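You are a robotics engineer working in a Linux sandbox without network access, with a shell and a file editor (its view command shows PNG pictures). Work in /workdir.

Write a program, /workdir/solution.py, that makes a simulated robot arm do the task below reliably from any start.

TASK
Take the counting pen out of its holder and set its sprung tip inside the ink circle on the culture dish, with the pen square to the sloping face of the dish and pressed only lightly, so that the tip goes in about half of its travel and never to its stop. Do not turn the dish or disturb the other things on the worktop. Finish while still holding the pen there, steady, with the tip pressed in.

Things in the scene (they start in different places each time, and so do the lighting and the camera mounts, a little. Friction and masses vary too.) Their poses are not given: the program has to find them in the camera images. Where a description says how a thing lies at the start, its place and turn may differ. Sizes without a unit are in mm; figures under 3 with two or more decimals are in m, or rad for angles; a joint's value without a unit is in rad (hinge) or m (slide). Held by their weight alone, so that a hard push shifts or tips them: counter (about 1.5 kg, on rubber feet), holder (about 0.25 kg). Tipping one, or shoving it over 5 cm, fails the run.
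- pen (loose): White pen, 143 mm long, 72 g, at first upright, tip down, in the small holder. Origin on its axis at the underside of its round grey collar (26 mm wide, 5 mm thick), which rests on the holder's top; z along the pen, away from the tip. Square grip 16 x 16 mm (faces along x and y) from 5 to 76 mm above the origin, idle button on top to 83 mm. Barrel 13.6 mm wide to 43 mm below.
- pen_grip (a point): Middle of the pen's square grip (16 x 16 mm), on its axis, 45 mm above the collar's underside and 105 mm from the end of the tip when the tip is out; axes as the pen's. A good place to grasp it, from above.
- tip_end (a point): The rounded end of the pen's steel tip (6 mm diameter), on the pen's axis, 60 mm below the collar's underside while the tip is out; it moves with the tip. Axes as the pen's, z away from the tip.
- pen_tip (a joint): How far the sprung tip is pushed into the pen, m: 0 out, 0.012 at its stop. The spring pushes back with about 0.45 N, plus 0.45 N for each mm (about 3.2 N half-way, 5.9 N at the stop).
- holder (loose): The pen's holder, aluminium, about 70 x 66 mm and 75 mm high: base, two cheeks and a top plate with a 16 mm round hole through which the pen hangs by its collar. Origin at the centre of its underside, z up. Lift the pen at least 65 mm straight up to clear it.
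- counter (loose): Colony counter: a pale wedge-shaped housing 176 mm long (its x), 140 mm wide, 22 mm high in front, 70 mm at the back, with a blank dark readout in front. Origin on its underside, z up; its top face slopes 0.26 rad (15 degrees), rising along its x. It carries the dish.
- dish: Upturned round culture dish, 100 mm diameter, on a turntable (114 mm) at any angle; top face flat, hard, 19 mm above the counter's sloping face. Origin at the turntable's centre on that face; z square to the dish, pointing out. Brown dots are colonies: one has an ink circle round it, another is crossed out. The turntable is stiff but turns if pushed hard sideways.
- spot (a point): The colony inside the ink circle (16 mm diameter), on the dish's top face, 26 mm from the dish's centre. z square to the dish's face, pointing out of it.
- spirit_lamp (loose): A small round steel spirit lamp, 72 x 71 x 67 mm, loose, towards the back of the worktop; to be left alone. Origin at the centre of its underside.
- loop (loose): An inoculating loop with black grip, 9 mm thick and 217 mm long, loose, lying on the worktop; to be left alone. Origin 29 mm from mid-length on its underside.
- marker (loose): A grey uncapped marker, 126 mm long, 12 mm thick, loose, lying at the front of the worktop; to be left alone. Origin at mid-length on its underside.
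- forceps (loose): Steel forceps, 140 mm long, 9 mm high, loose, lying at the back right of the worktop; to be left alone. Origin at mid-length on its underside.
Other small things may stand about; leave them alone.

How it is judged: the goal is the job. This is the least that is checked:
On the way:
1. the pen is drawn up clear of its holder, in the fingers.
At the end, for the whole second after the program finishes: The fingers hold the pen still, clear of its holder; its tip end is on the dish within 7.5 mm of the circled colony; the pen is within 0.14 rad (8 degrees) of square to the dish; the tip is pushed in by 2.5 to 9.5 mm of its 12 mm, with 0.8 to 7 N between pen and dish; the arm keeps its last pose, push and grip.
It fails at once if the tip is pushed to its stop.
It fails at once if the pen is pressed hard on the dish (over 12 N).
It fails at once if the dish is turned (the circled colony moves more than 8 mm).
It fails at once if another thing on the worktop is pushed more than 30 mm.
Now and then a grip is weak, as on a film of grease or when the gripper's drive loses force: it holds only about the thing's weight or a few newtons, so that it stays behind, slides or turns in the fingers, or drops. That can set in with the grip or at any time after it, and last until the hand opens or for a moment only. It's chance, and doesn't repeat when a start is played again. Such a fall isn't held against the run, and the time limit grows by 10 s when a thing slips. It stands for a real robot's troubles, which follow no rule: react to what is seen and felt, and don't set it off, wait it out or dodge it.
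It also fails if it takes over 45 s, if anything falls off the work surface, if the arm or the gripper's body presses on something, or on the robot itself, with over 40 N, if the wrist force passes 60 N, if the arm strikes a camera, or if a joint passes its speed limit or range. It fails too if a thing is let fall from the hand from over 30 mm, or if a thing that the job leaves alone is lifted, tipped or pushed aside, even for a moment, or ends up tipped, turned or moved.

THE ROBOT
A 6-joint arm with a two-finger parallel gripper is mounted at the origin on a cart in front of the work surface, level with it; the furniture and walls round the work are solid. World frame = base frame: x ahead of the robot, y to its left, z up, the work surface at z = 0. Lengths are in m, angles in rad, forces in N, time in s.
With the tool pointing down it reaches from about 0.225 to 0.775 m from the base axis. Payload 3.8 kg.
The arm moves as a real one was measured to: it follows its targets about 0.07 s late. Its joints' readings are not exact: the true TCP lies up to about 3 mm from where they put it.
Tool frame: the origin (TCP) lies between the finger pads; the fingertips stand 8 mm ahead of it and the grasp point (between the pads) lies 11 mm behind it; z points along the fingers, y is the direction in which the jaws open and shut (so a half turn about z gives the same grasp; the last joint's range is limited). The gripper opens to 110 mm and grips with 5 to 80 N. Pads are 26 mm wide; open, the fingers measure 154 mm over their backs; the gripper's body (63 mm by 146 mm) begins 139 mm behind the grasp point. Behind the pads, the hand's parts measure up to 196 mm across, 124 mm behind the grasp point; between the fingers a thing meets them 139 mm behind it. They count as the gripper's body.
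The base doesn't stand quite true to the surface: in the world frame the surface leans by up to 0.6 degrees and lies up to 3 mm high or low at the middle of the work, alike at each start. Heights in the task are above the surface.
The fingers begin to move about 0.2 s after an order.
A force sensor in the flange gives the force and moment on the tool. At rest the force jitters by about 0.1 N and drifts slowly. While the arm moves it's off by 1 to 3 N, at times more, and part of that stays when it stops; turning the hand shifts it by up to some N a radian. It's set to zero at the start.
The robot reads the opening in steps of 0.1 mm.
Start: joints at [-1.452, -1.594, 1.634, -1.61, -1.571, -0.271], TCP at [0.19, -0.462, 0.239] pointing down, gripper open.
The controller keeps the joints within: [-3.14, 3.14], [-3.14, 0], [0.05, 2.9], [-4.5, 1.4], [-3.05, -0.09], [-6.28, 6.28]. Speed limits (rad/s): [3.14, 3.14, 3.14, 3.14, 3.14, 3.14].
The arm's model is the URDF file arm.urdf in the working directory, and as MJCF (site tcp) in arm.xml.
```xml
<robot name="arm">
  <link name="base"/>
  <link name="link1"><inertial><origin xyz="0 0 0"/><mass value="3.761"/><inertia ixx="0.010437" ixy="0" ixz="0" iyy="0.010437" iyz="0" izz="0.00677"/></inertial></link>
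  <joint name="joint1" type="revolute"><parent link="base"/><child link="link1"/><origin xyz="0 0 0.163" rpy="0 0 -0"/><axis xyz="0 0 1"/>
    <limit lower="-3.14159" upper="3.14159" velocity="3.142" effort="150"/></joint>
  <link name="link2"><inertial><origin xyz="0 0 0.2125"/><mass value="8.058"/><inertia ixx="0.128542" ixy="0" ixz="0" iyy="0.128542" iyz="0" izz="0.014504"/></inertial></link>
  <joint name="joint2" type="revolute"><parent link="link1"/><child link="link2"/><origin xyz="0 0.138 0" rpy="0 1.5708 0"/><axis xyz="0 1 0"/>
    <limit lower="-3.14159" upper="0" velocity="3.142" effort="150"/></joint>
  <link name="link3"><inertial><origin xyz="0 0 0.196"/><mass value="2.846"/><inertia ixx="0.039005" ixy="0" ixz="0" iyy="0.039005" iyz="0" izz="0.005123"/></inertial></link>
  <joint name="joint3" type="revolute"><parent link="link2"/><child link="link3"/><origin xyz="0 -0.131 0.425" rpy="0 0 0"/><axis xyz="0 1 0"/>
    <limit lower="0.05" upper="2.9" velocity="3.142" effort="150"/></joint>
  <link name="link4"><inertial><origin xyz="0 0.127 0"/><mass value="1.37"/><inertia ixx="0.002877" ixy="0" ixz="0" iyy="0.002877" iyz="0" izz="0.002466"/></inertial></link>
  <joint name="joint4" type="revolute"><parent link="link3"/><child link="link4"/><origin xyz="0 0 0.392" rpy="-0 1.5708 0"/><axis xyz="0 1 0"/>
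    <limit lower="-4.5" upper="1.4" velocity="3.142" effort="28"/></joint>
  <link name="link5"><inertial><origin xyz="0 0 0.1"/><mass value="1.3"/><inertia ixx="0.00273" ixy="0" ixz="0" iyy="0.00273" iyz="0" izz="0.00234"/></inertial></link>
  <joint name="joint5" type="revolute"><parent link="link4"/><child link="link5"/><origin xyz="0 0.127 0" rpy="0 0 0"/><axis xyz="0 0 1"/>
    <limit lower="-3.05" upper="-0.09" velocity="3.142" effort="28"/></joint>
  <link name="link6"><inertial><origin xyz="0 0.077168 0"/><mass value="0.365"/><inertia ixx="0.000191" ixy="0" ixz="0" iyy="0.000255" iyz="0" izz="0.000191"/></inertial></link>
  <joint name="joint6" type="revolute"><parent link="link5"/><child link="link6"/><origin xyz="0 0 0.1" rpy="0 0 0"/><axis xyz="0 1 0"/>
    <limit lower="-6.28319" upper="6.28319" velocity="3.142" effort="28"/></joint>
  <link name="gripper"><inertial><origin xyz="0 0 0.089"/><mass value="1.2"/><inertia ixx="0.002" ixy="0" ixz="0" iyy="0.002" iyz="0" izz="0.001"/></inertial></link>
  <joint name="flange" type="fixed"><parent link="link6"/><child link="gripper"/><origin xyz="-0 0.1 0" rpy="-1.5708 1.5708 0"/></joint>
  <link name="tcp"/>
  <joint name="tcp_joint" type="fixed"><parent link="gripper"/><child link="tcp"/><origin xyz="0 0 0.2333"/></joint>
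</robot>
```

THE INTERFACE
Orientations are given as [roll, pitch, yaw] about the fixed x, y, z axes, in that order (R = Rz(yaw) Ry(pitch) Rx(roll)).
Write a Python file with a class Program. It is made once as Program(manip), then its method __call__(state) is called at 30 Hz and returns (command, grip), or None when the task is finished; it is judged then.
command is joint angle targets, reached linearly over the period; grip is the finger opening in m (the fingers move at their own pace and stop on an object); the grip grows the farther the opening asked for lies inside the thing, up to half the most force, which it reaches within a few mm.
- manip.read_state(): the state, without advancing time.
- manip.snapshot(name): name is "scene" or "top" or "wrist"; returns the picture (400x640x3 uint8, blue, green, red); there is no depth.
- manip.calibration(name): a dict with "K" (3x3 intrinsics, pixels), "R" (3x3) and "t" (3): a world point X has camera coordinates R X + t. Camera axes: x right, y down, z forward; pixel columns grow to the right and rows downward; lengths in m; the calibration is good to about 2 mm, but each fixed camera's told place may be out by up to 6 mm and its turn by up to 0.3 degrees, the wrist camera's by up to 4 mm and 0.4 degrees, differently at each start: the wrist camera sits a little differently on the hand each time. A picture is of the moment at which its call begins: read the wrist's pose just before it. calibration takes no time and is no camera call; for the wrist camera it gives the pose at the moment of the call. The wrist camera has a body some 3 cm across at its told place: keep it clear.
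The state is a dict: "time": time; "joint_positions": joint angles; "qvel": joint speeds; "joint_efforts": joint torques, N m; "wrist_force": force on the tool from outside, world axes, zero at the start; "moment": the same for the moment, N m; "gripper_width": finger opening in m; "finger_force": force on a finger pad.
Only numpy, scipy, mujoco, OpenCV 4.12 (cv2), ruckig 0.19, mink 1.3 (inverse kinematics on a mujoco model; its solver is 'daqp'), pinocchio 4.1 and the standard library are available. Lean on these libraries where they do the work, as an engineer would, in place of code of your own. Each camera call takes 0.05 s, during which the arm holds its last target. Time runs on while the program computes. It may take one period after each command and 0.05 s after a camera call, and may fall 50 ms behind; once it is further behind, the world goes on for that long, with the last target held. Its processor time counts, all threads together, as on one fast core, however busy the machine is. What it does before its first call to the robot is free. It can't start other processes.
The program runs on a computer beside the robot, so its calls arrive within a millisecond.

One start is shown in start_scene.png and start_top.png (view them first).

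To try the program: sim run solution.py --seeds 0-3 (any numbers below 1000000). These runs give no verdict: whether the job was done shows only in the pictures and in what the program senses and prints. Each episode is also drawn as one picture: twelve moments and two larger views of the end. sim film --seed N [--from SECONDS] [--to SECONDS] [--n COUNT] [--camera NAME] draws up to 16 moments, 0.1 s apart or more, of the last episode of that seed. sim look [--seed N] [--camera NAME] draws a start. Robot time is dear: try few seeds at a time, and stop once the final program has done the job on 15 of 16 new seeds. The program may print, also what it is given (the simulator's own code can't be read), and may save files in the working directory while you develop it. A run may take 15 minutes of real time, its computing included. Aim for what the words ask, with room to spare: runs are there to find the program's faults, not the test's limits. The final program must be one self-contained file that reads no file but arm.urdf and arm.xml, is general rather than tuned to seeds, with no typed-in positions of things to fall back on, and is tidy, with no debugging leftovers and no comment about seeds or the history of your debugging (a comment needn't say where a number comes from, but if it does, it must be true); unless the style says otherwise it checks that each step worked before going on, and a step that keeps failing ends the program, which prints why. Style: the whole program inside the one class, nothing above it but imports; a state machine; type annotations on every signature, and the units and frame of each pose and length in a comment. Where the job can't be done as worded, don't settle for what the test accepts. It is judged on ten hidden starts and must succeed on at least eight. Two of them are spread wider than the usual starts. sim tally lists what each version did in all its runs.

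```bash
cd /workdir; ls -la; cat arm.xml; sim --help
```

View /workdir/start_scene.png

View /workdir/start_top.png

```text
total 768
drwxr-xr-x  3 agent agent   4096 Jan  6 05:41 .
drwxr-xr-x 23 root  root    4096 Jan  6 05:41 ..
-rw-r--r--  1 agent agent   2853 Jan  1  1970 arm.urdf
-rw-r--r--  1 agent agent   1907 Jan  1  1970 arm.xml
drwxr-xr-x  2 agent agent   4096 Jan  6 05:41 pics
-rw-r--r--  1 agent agent 338519 Jan  1  1970 start_scene.png
-rw-r--r--  1 agent agent 422069 Jan  1  1970 start_top.png
<mujoco model="arm">
  <compiler angle="radian" eulerseq="XYZ"/>
  <worldbody>
    <body name="link1" pos="0 0 0.163" euler="0 0 -0">
      <joint name="joint1" axis="0 0 1" range="-3.14159 3.14159" armature="2.93"/>
      <inertial pos="0 0 0" mass="3.761" fullinertia="0.010437 0.010437 0.00677 0 0 0"/>
      <body name="link2" pos="0 0.138 0" euler="0 1.5708 0">
        <joint name="joint2" axis="0 1 0" range="-3.14159 0" armature="2.94"/>
        <inertial pos="0 0 0.2125" mass="8.058" fullinertia="0.128542 0.128542 0.014504 0 0 0"/>
        <body name="link3" pos="0 -0.131 0.425" euler="0 0 0">
          <joint name="joint3" axis="0 1 0" range="0.05 2.9" armature="2.6"/>
          <inertial pos="0 0 0.196" mass="2.846" fullinertia="0.039005 0.039005 0.005123 0 0 0"/>
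          <body name="link4" pos="0 0 0.392" euler="-0 1.5708 0">
            <joint name="joint4" axis="0 1 0" range="-4.5 1.4" armature="0.307"/>
            <inertial pos="0 0.127 0" mass="1.37" fullinertia="0.002877 0.002877 0.002466 0 0 0"/>
            <body name="link5" pos="0 0.127 0" euler="0 0 0">
              <joint name="joint5" axis="0 0 1" range="-3.05 -0.09" armature="0.302"/>
              <inertial pos="0 0 0.1" mass="1.3" fullinertia="0.00273 0.00273 0.00234 0 0 0"/>
              <body name="link6" pos="0 0 0.1" euler="0 0 0">
                <joint name="joint6" axis="0 1 0" range="-6.28319 6.28319" armature="0.292"/>
                <inertial pos="0 0.077168 0" mass="0.365" fullinertia="0.000191 0.000255 0.000191 0 0 0"/>
                <body name="gripper" pos="-0 0.1 0" euler="-1.5708 1.5708 0">
                  <inertial pos="0 0 0.089" mass="1.2" diaginertia="0.002 0.002 0.001"/>
                  <site name="tcp" pos="0 0 0.2333"/>
                </body>
              </body>
            </body>
          </body>
        </body>
      </body>
    </body>
  </worldbody>
</mujoco>usage: sim [-h] {run,look,film,tally} ...

positional arguments:
  {run,look,film,tally}

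options:
  -h, --help            show this help message and exit
```

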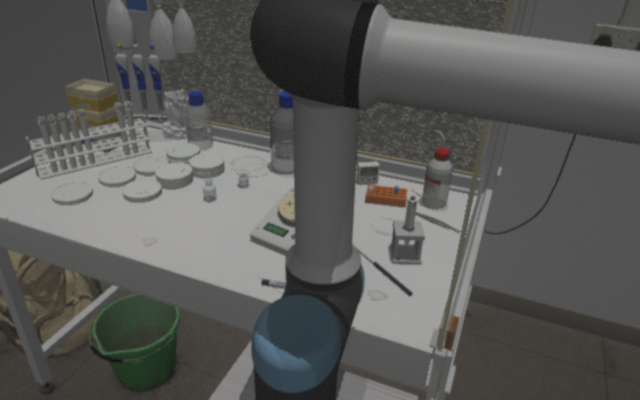

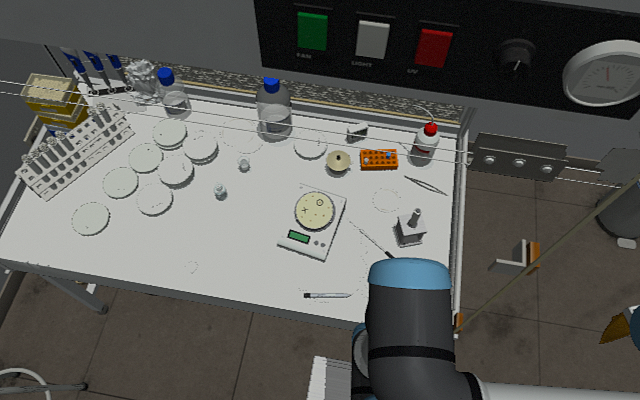

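```bash
cd /workdir; sim run --help; sim look --help; sim film --help; sim tally; ls pics; nproc; python -V; for s in 1 2 3; do sim look --seed $s; done; sim look --seed 1 --camera wrist
```

```text
usage: sim run [-h] [--seeds SEEDS] [--film] program

positional arguments:
  program

options:
  -h, --help     show this help message and exit
  --seeds SEEDS
  --film
usage: sim look [-h] [--seed SEED] [--camera CAMERA]

options:
  -h, --help       show this help message and exit
  --seed SEED
  --camera CAMERA
usage: sim film [-h] [--seed SEED] [--from START] [--to STOP] [--n N]
                [--camera CAMERA]

options:
  -h, --help       show this help message and exit
  --seed SEED
  --from START
  --to STOP
  --n N
  --camera CAMERA
no runs yet
4
Python 3.13.15
picture: /workdir/pics/look_1.png
picture: /workdir/pics/look_2.png
picture: /workdir/pics/look_3.png
picture: /workdir/pics/look_4.png
```

View /workdir/pics/look_1.png

View /workdir/pics/look_2.png

View /workdir/pics/look_3.png

View /workdir/pics/look_4.png

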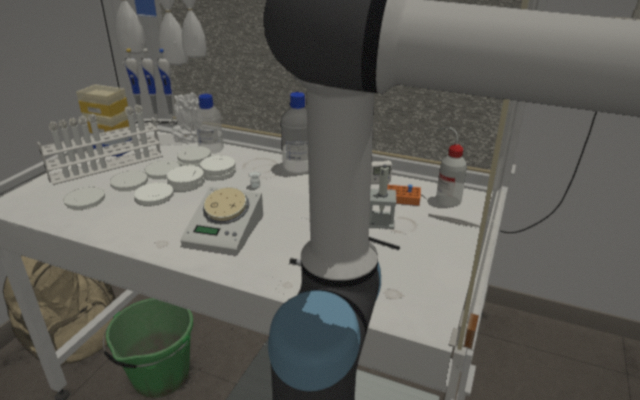

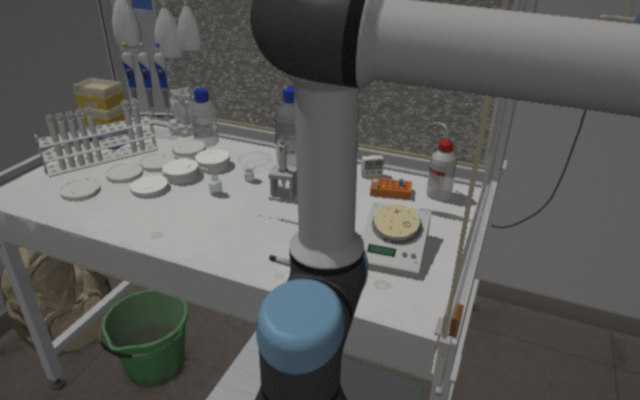

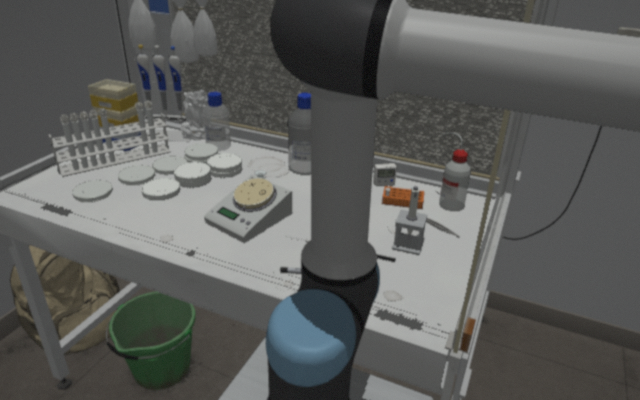

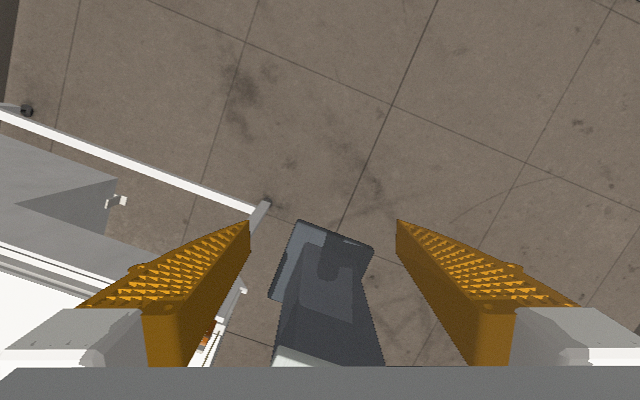

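```bash
cd /workdir; mkdir -p dev data; cat > dev/probe0.py <<'E'
import numpy as np, cv2, pickle, time
class Program:
    def __init__(s, m): s.m=m
    def __call__(s, st):
        np.set_printoptions(precision=4, suppress=True)
        print(st)
        d={}
        for n in ['scene','top','wrist']:
            c=s.m.calibration(n); im=s.m.snapshot(n); d[n]=(c,im)
            print(n,c, -np.array(c['R']).T@np.array(c['t']))
        pickle.dump(d,open('/workdir/data/p0.pkl','wb'))
        return None
E
sim run dev/probe0.py --seeds 1; for s in 1 2 3 4 5 6 7 8 9 10 11 12; do sim look --seed $s --camera top; done
```

```text
seed 1: ran (1.45 s)
  peaks (forces smoothed over 0.04 s; joint_speed as a share of its limit): {'wrist_N': 0.02, 'joint_speed': 0.0}
  printed:
    {'time': 0.0, 'joint_positions': array([-1.4523, -1.5943,  1.6338, -1.6103, -1.5708, -0.2713]), 'qvel': array([-0.0003,  0.0004, -0.0016, -0.0006,  0.0027,  0.0015]), 'joint_efforts': array([  0.0466, -23.7675, -24.4923,  -2.8531,   0.0491,   0.0606]), 'wrist_force': array([0., 0., 0.]), 'moment': array([0.012 , 0.008 , 0.0045]), 'finger_force': 0.0, 'gripper_width': 0.11055000000000001}
    scene {'K': array([[509.3171,   0.    , 317.7026],
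           [  0.    , 509.3171, 195.044 ],
           [  0.    ,   0.    ,   1.    ]]), 'R': array([[ 0.3927, -0.9197,  0.0022],
           [-0.4523, -0.1951, -0.8703],
           [ 0.8008,  0.3408, -0.4926]]), 't': array([-0.0075,  0.3603,  0.7604])} [-0.443  -0.1957  0.6881]
    top {'K': array([[491.037 ,   0.    , 318.0814],
           [  0.    , 491.037 , 205.3673],
           [  0.    ,   0.    ,   1.    ]]), 'R': array([[ 0.0888, -0.996 , -0.0065],
           [-0.8997, -0.0774, -0.4296],
           [ 0.4274,  0.044 , -0.903 ]]), 't': array([0.1606, 0.4942, 1.1634])} [-0.0669  0.1469  1.2639]
    wrist {'K': array([[306.3611,   0.    , 317.9714],
           [  0.    , 306.3611, 202.4448],
           [  0.    ,   0.    ,   1.    ]]), 'R': array([[-0.9248, -0.3804,  0.0004],
           [-0.3704,  0.9009,  0.2261],
           [-0.0863,  0.209 , -0.9741]]), 't': array([0.0072, 0.4576, 0.5709])} [ 0.2255 -0.5288  0.4527]
1 run
picture: /workdir/pics/look_5.png
picture: /workdir/pics/look_6.png
picture: /workdir/pics/look_7.png
picture: /workdir/pics/look_8.png
picture: /workdir/pics/look_9.png
picture: /workdir/pics/look_10.png
picture: /workdir/pics/look_11.png
picture: /workdir/pics/look_12.png
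picture: /workdir/pics/look_13.png
picture: /workdir/pics/look_14.png
picture: /workdir/pics/look_15.png
picture: /workdir/pics/look_16.png
```

```bash
cd /workdir; cat > dev/mont.py <<'E'
import sys,cv2,numpy as np
def mont(ims,cols):
    while len(ims)%cols: ims.append(np.zeros_like(ims[0]))
    return np.vstack([np.hstack(ims[i:i+cols]) for i in range(0,len(ims),cols)])
if __name__=='__main__':
    cv2.imwrite(sys.argv[1],mont([cv2.imread(f) for f in sys.argv[3:]],int(sys.argv[2])))
E
python dev/mont.py data/m.png 3 pics/look_{5..16}.png; ls pics
```

View /workdir/data/m.png

```text
look_1.png
look_10.png
look_11.png
look_12.png
look_13.png
look_14.png
look_15.png
look_16.png
look_2.png
look_3.png
look_4.png
look_5.png
look_6.png
look_7.png
look_8.png
look_9.png
```

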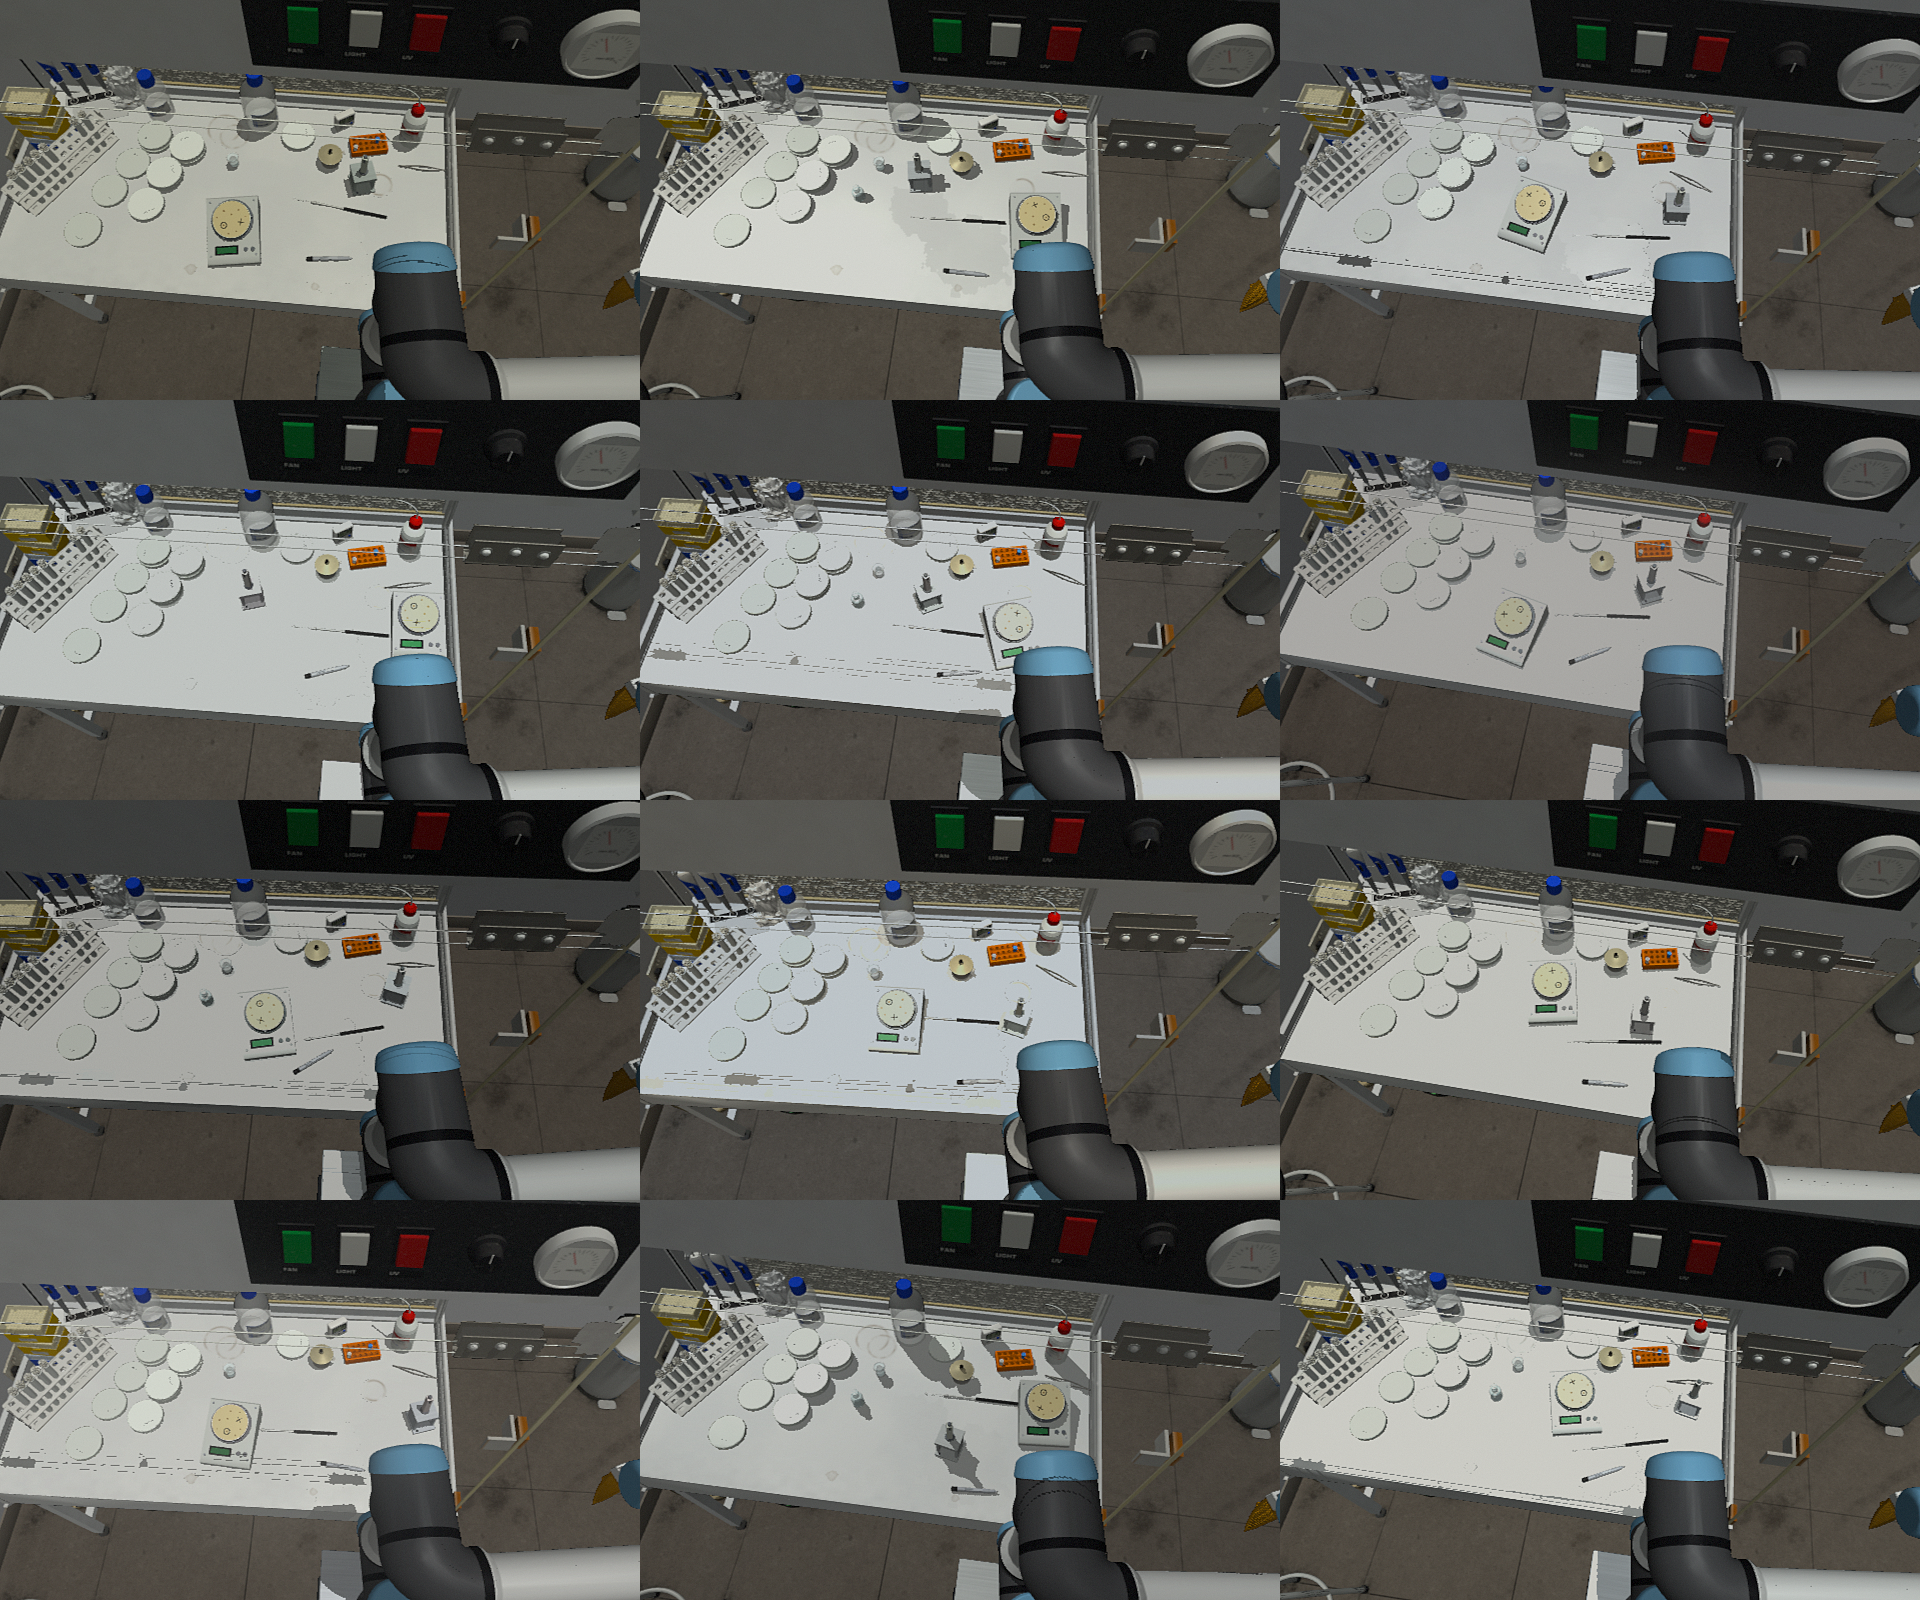

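```bash
cd /workdir; cat > dev/grid.py <<'E'
import pickle,cv2,numpy as np
d=pickle.load(open('data/p0.pkl','rb'))
for n in ['scene','top']:
    c,im=d[n]; S=3
    im=cv2.resize(im,None,fx=S,fy=S,interpolation=cv2.INTER_CUBIC)
    im=(255*(im/255.)**0.7).astype(np.uint8)
    def P(X):
        p=c['K']@(c['R']@np.array(X)+c['t']); return tuple(int(v) for v in (p[:2]/p[2]+.5)*S)
    for x in np.arange(0.2,0.91,.1):
        for y in np.arange(-.4,.81,.1):
            p=P([x,y,0]); cv2.circle(im,p,2,(0,0,255),-1); cv2.putText(im,f'{x:.1f},{y:.1f}',p,0,.35,(255,0,0))
    cv2.imwrite(f'data/g_{n}.png',im)
E
python dev/grid.py
```

View /workdir/data/g_top.png

View /workdir/data/g_scene.png

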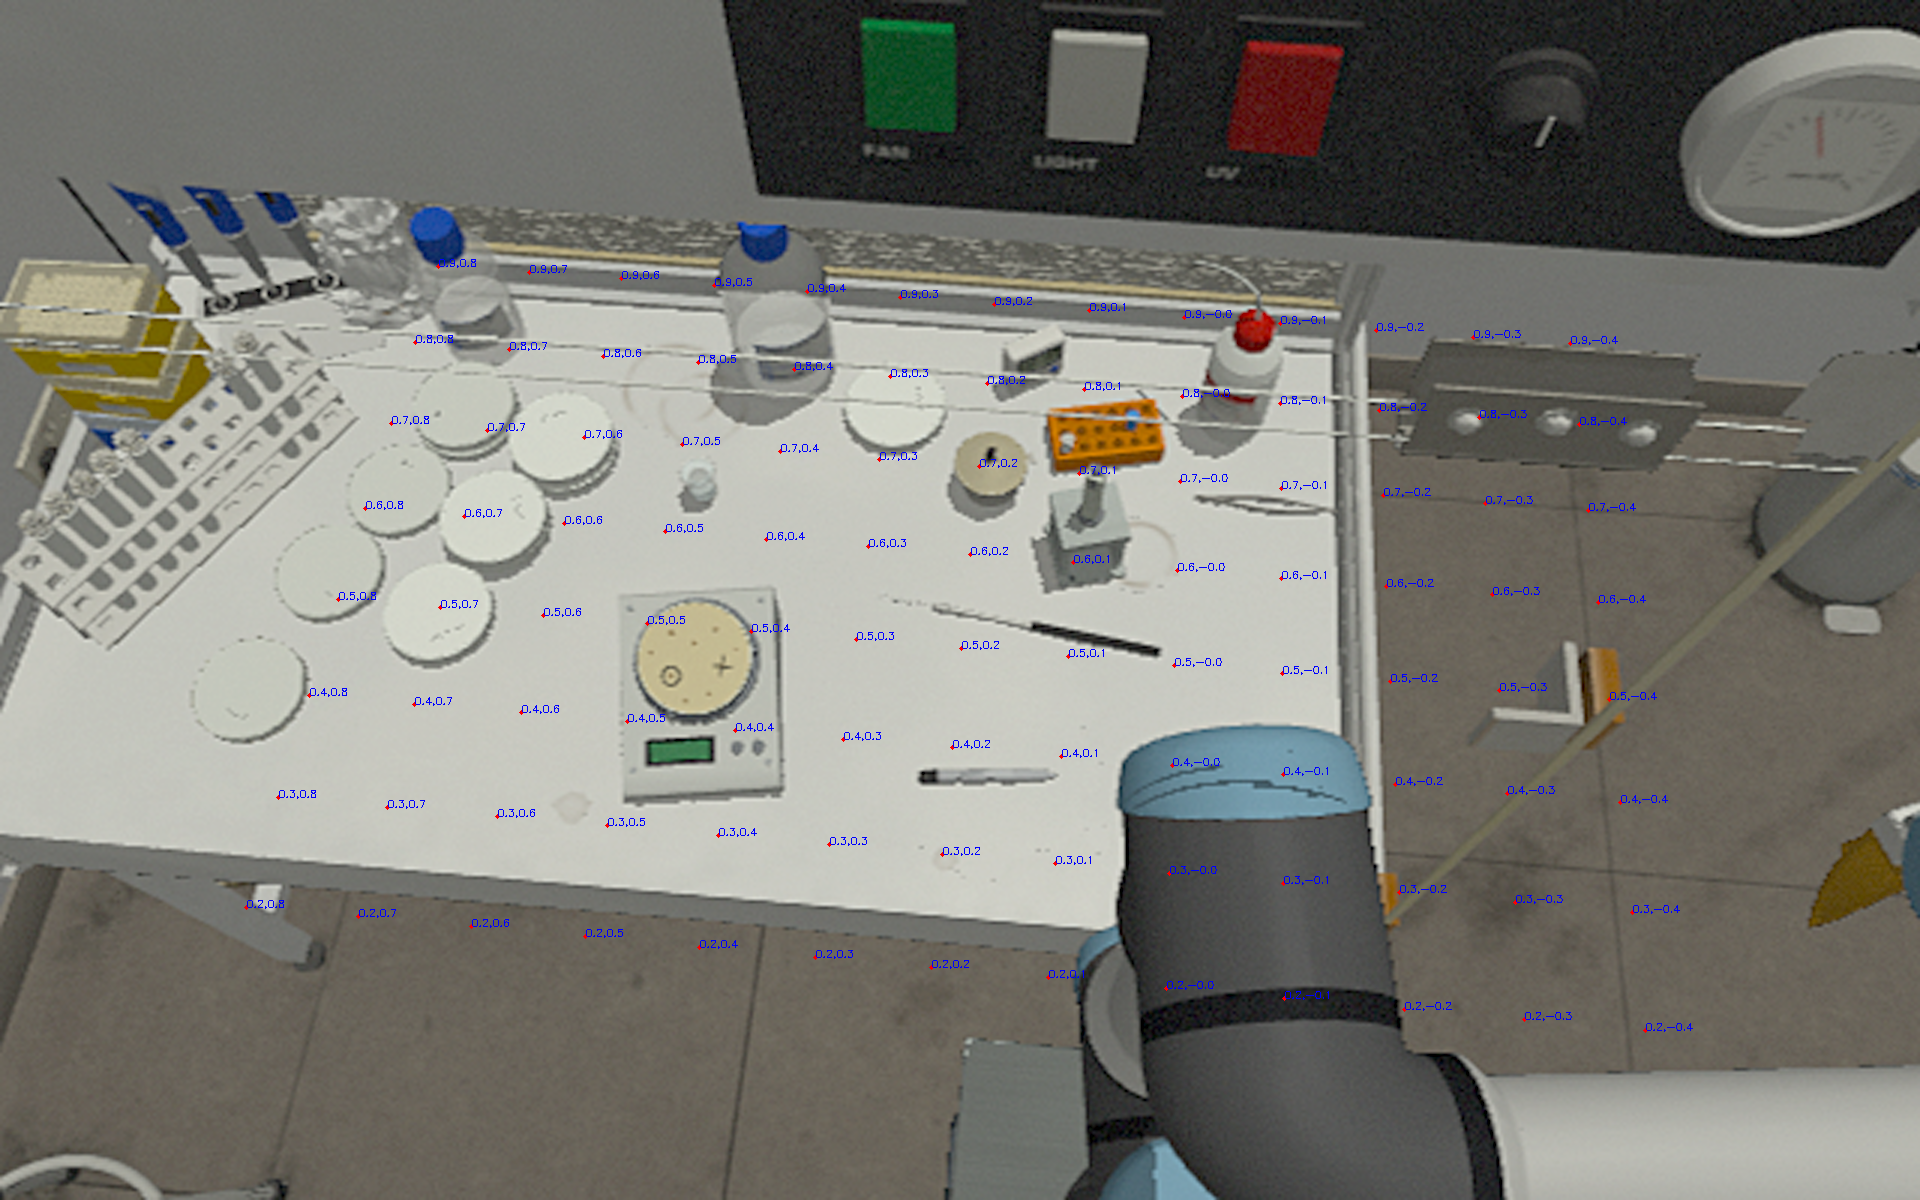

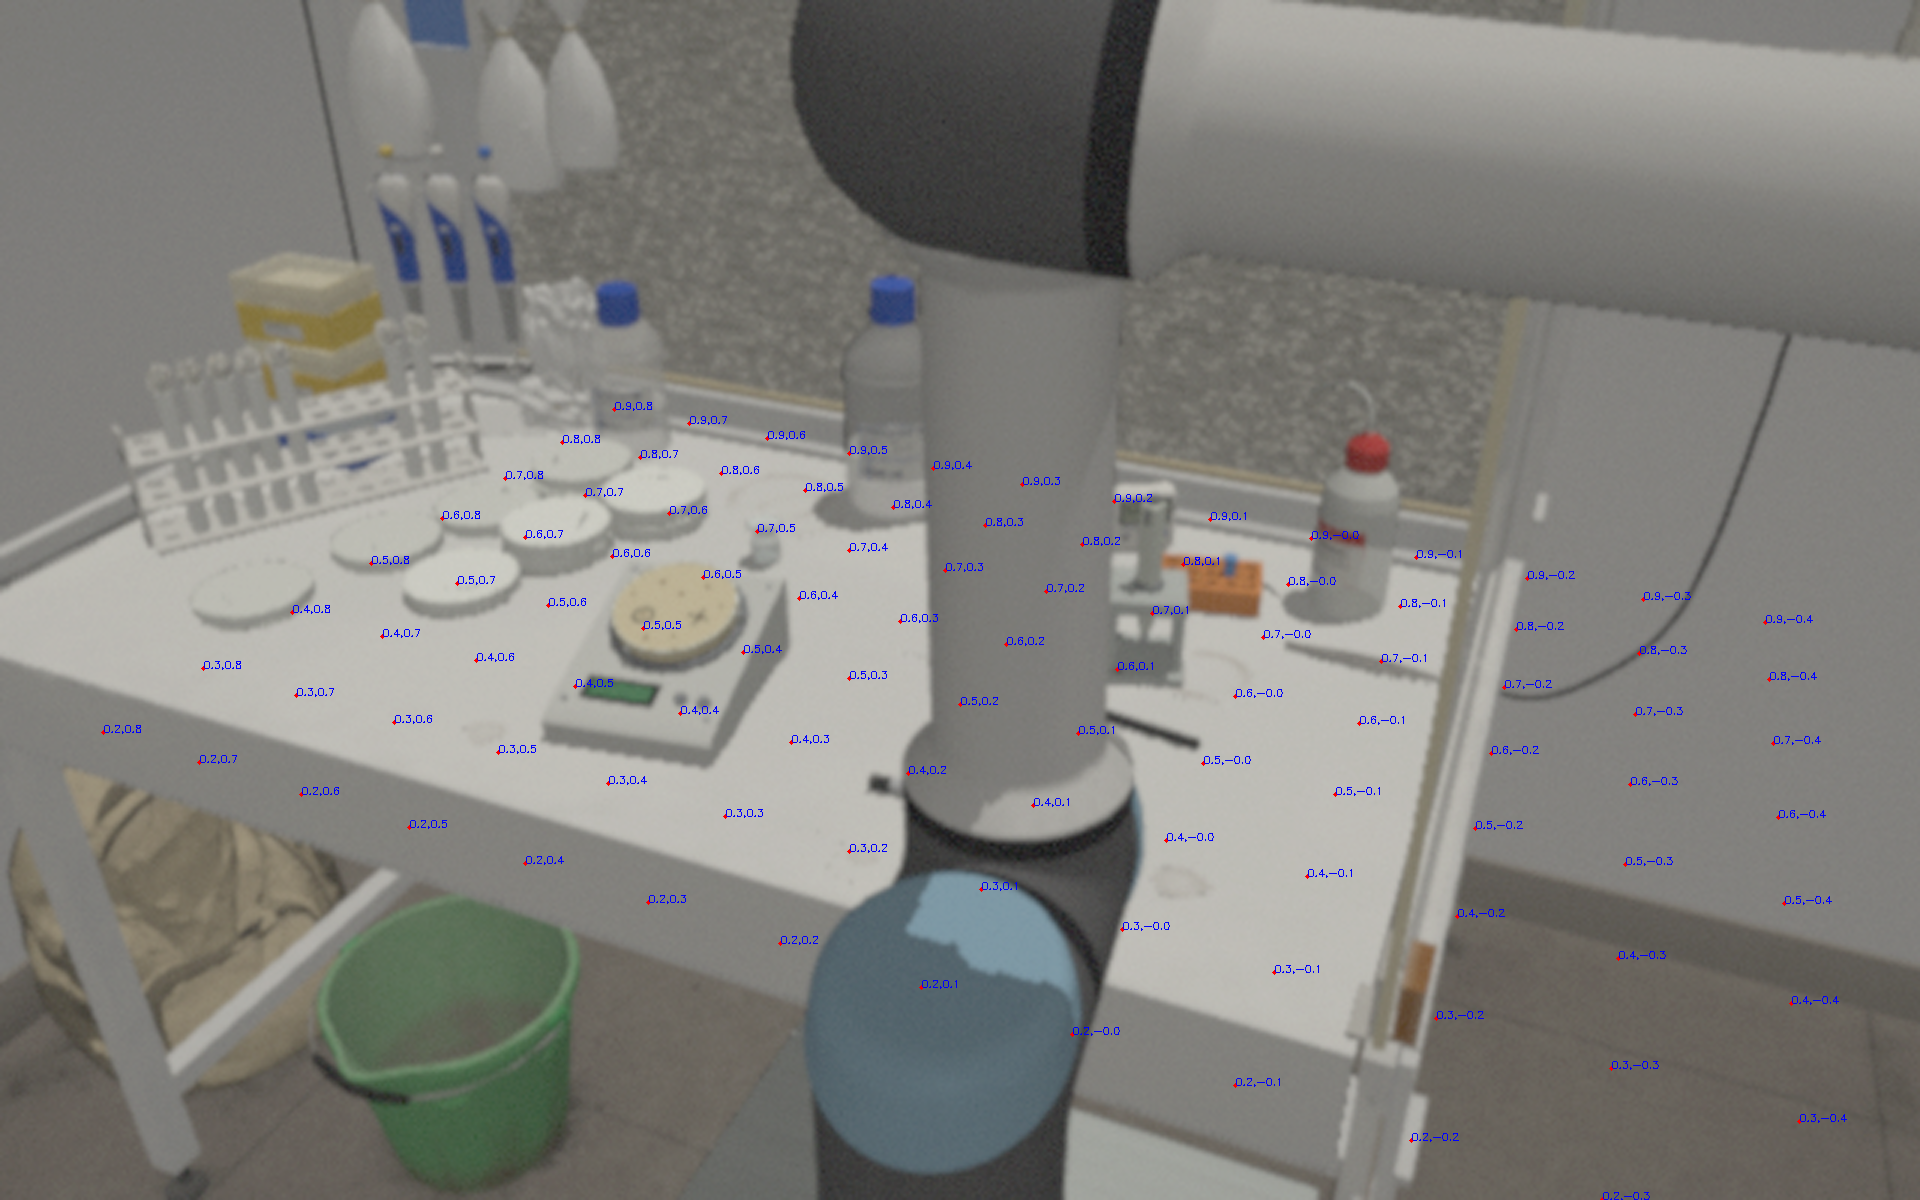

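```bash
cd /workdir; sim look --seed 1 --camera foo; ls -t pics | head -3; cat > dev/tri.py <<'E'
import pickle,numpy as np
np.set_printoptions(precision=3,suppress=True)
d=pickle.load(open('data/p0.pkl','rb'))
def ray(n,u,v):
    c=d[n][0]; return -c['R'].T@c['t'], c['R'].T@np.linalg.solve(c['K'],[u/3-.5,v/3-.5,1])
def plane(n,a,b):
    o,r1=ray(n,*a);_,r2=ray(n,*b);N=np.cross(r1,r2);N/=np.linalg.norm(N);return N,N@o
N1,d1=plane('top',(1392,918),(1880,450));N2,d2=plane('scene',(1378,1045),(1518,300))
for z in (0,.3,.6,.8): print('edge',np.linalg.solve([N1,N2,[0,0,1]],[d1,d2,z]))
for nm,p in dict(sash=(1400,437),sash2=(1400,400),brk=(1680,465),L=(1590,720),panel=(1400,230),sashl=(0,340)).items():
    o,r=ray('top',*p)
    print(nm,[o+r*(x-o[0])/r[0] for x in (.22,.26,.3)], 'y=-.18', o+r*(-.18-o[1])/r[1])
E
python dev/tri.py
```

```text
look_16.png
look_15.png
look_14.png
edge [ 0.255 -0.171  0.   ]
edge [ 0.255 -0.17   0.3  ]
edge [ 0.256 -0.169  0.6  ]
edge [ 0.256 -0.169  0.8  ]
sash [array([0.22 , 0.021, 0.831]), array([0.26 , 0.004, 0.77 ]), array([ 0.3  , -0.014,  0.71 ])] y=-.18 [ 0.681 -0.18   0.135]
sash2 [array([0.22 , 0.027, 0.853]), array([0.26 , 0.011, 0.795]), array([ 0.3  , -0.006,  0.738])] y=-.18 [ 0.717 -0.18   0.141]
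brk [array([ 0.22 , -0.076,  0.826]), array([ 0.26 , -0.107,  0.765]), array([ 0.3  , -0.138,  0.704])] y=-.18 [ 0.355 -0.18   0.62 ]
L [array([ 0.22 , -0.131,  0.598]), array([ 0.26 , -0.169,  0.505]), array([ 0.3  , -0.208,  0.412])] y=-.18 [ 0.271 -0.18   0.48 ]
panel [array([0.22 , 0.049, 0.935]), array([0.26 , 0.035, 0.889]), array([0.3  , 0.022, 0.843])] y=-.18 [ 0.89  -0.18   0.167]
sashl [array([0.22 , 0.522, 0.829]), array([0.26 , 0.574, 0.768]), array([0.3  , 0.626, 0.708])] y=-.18 [-0.317 -0.18   1.643]
refused: cameras: scene, top, wrist
```

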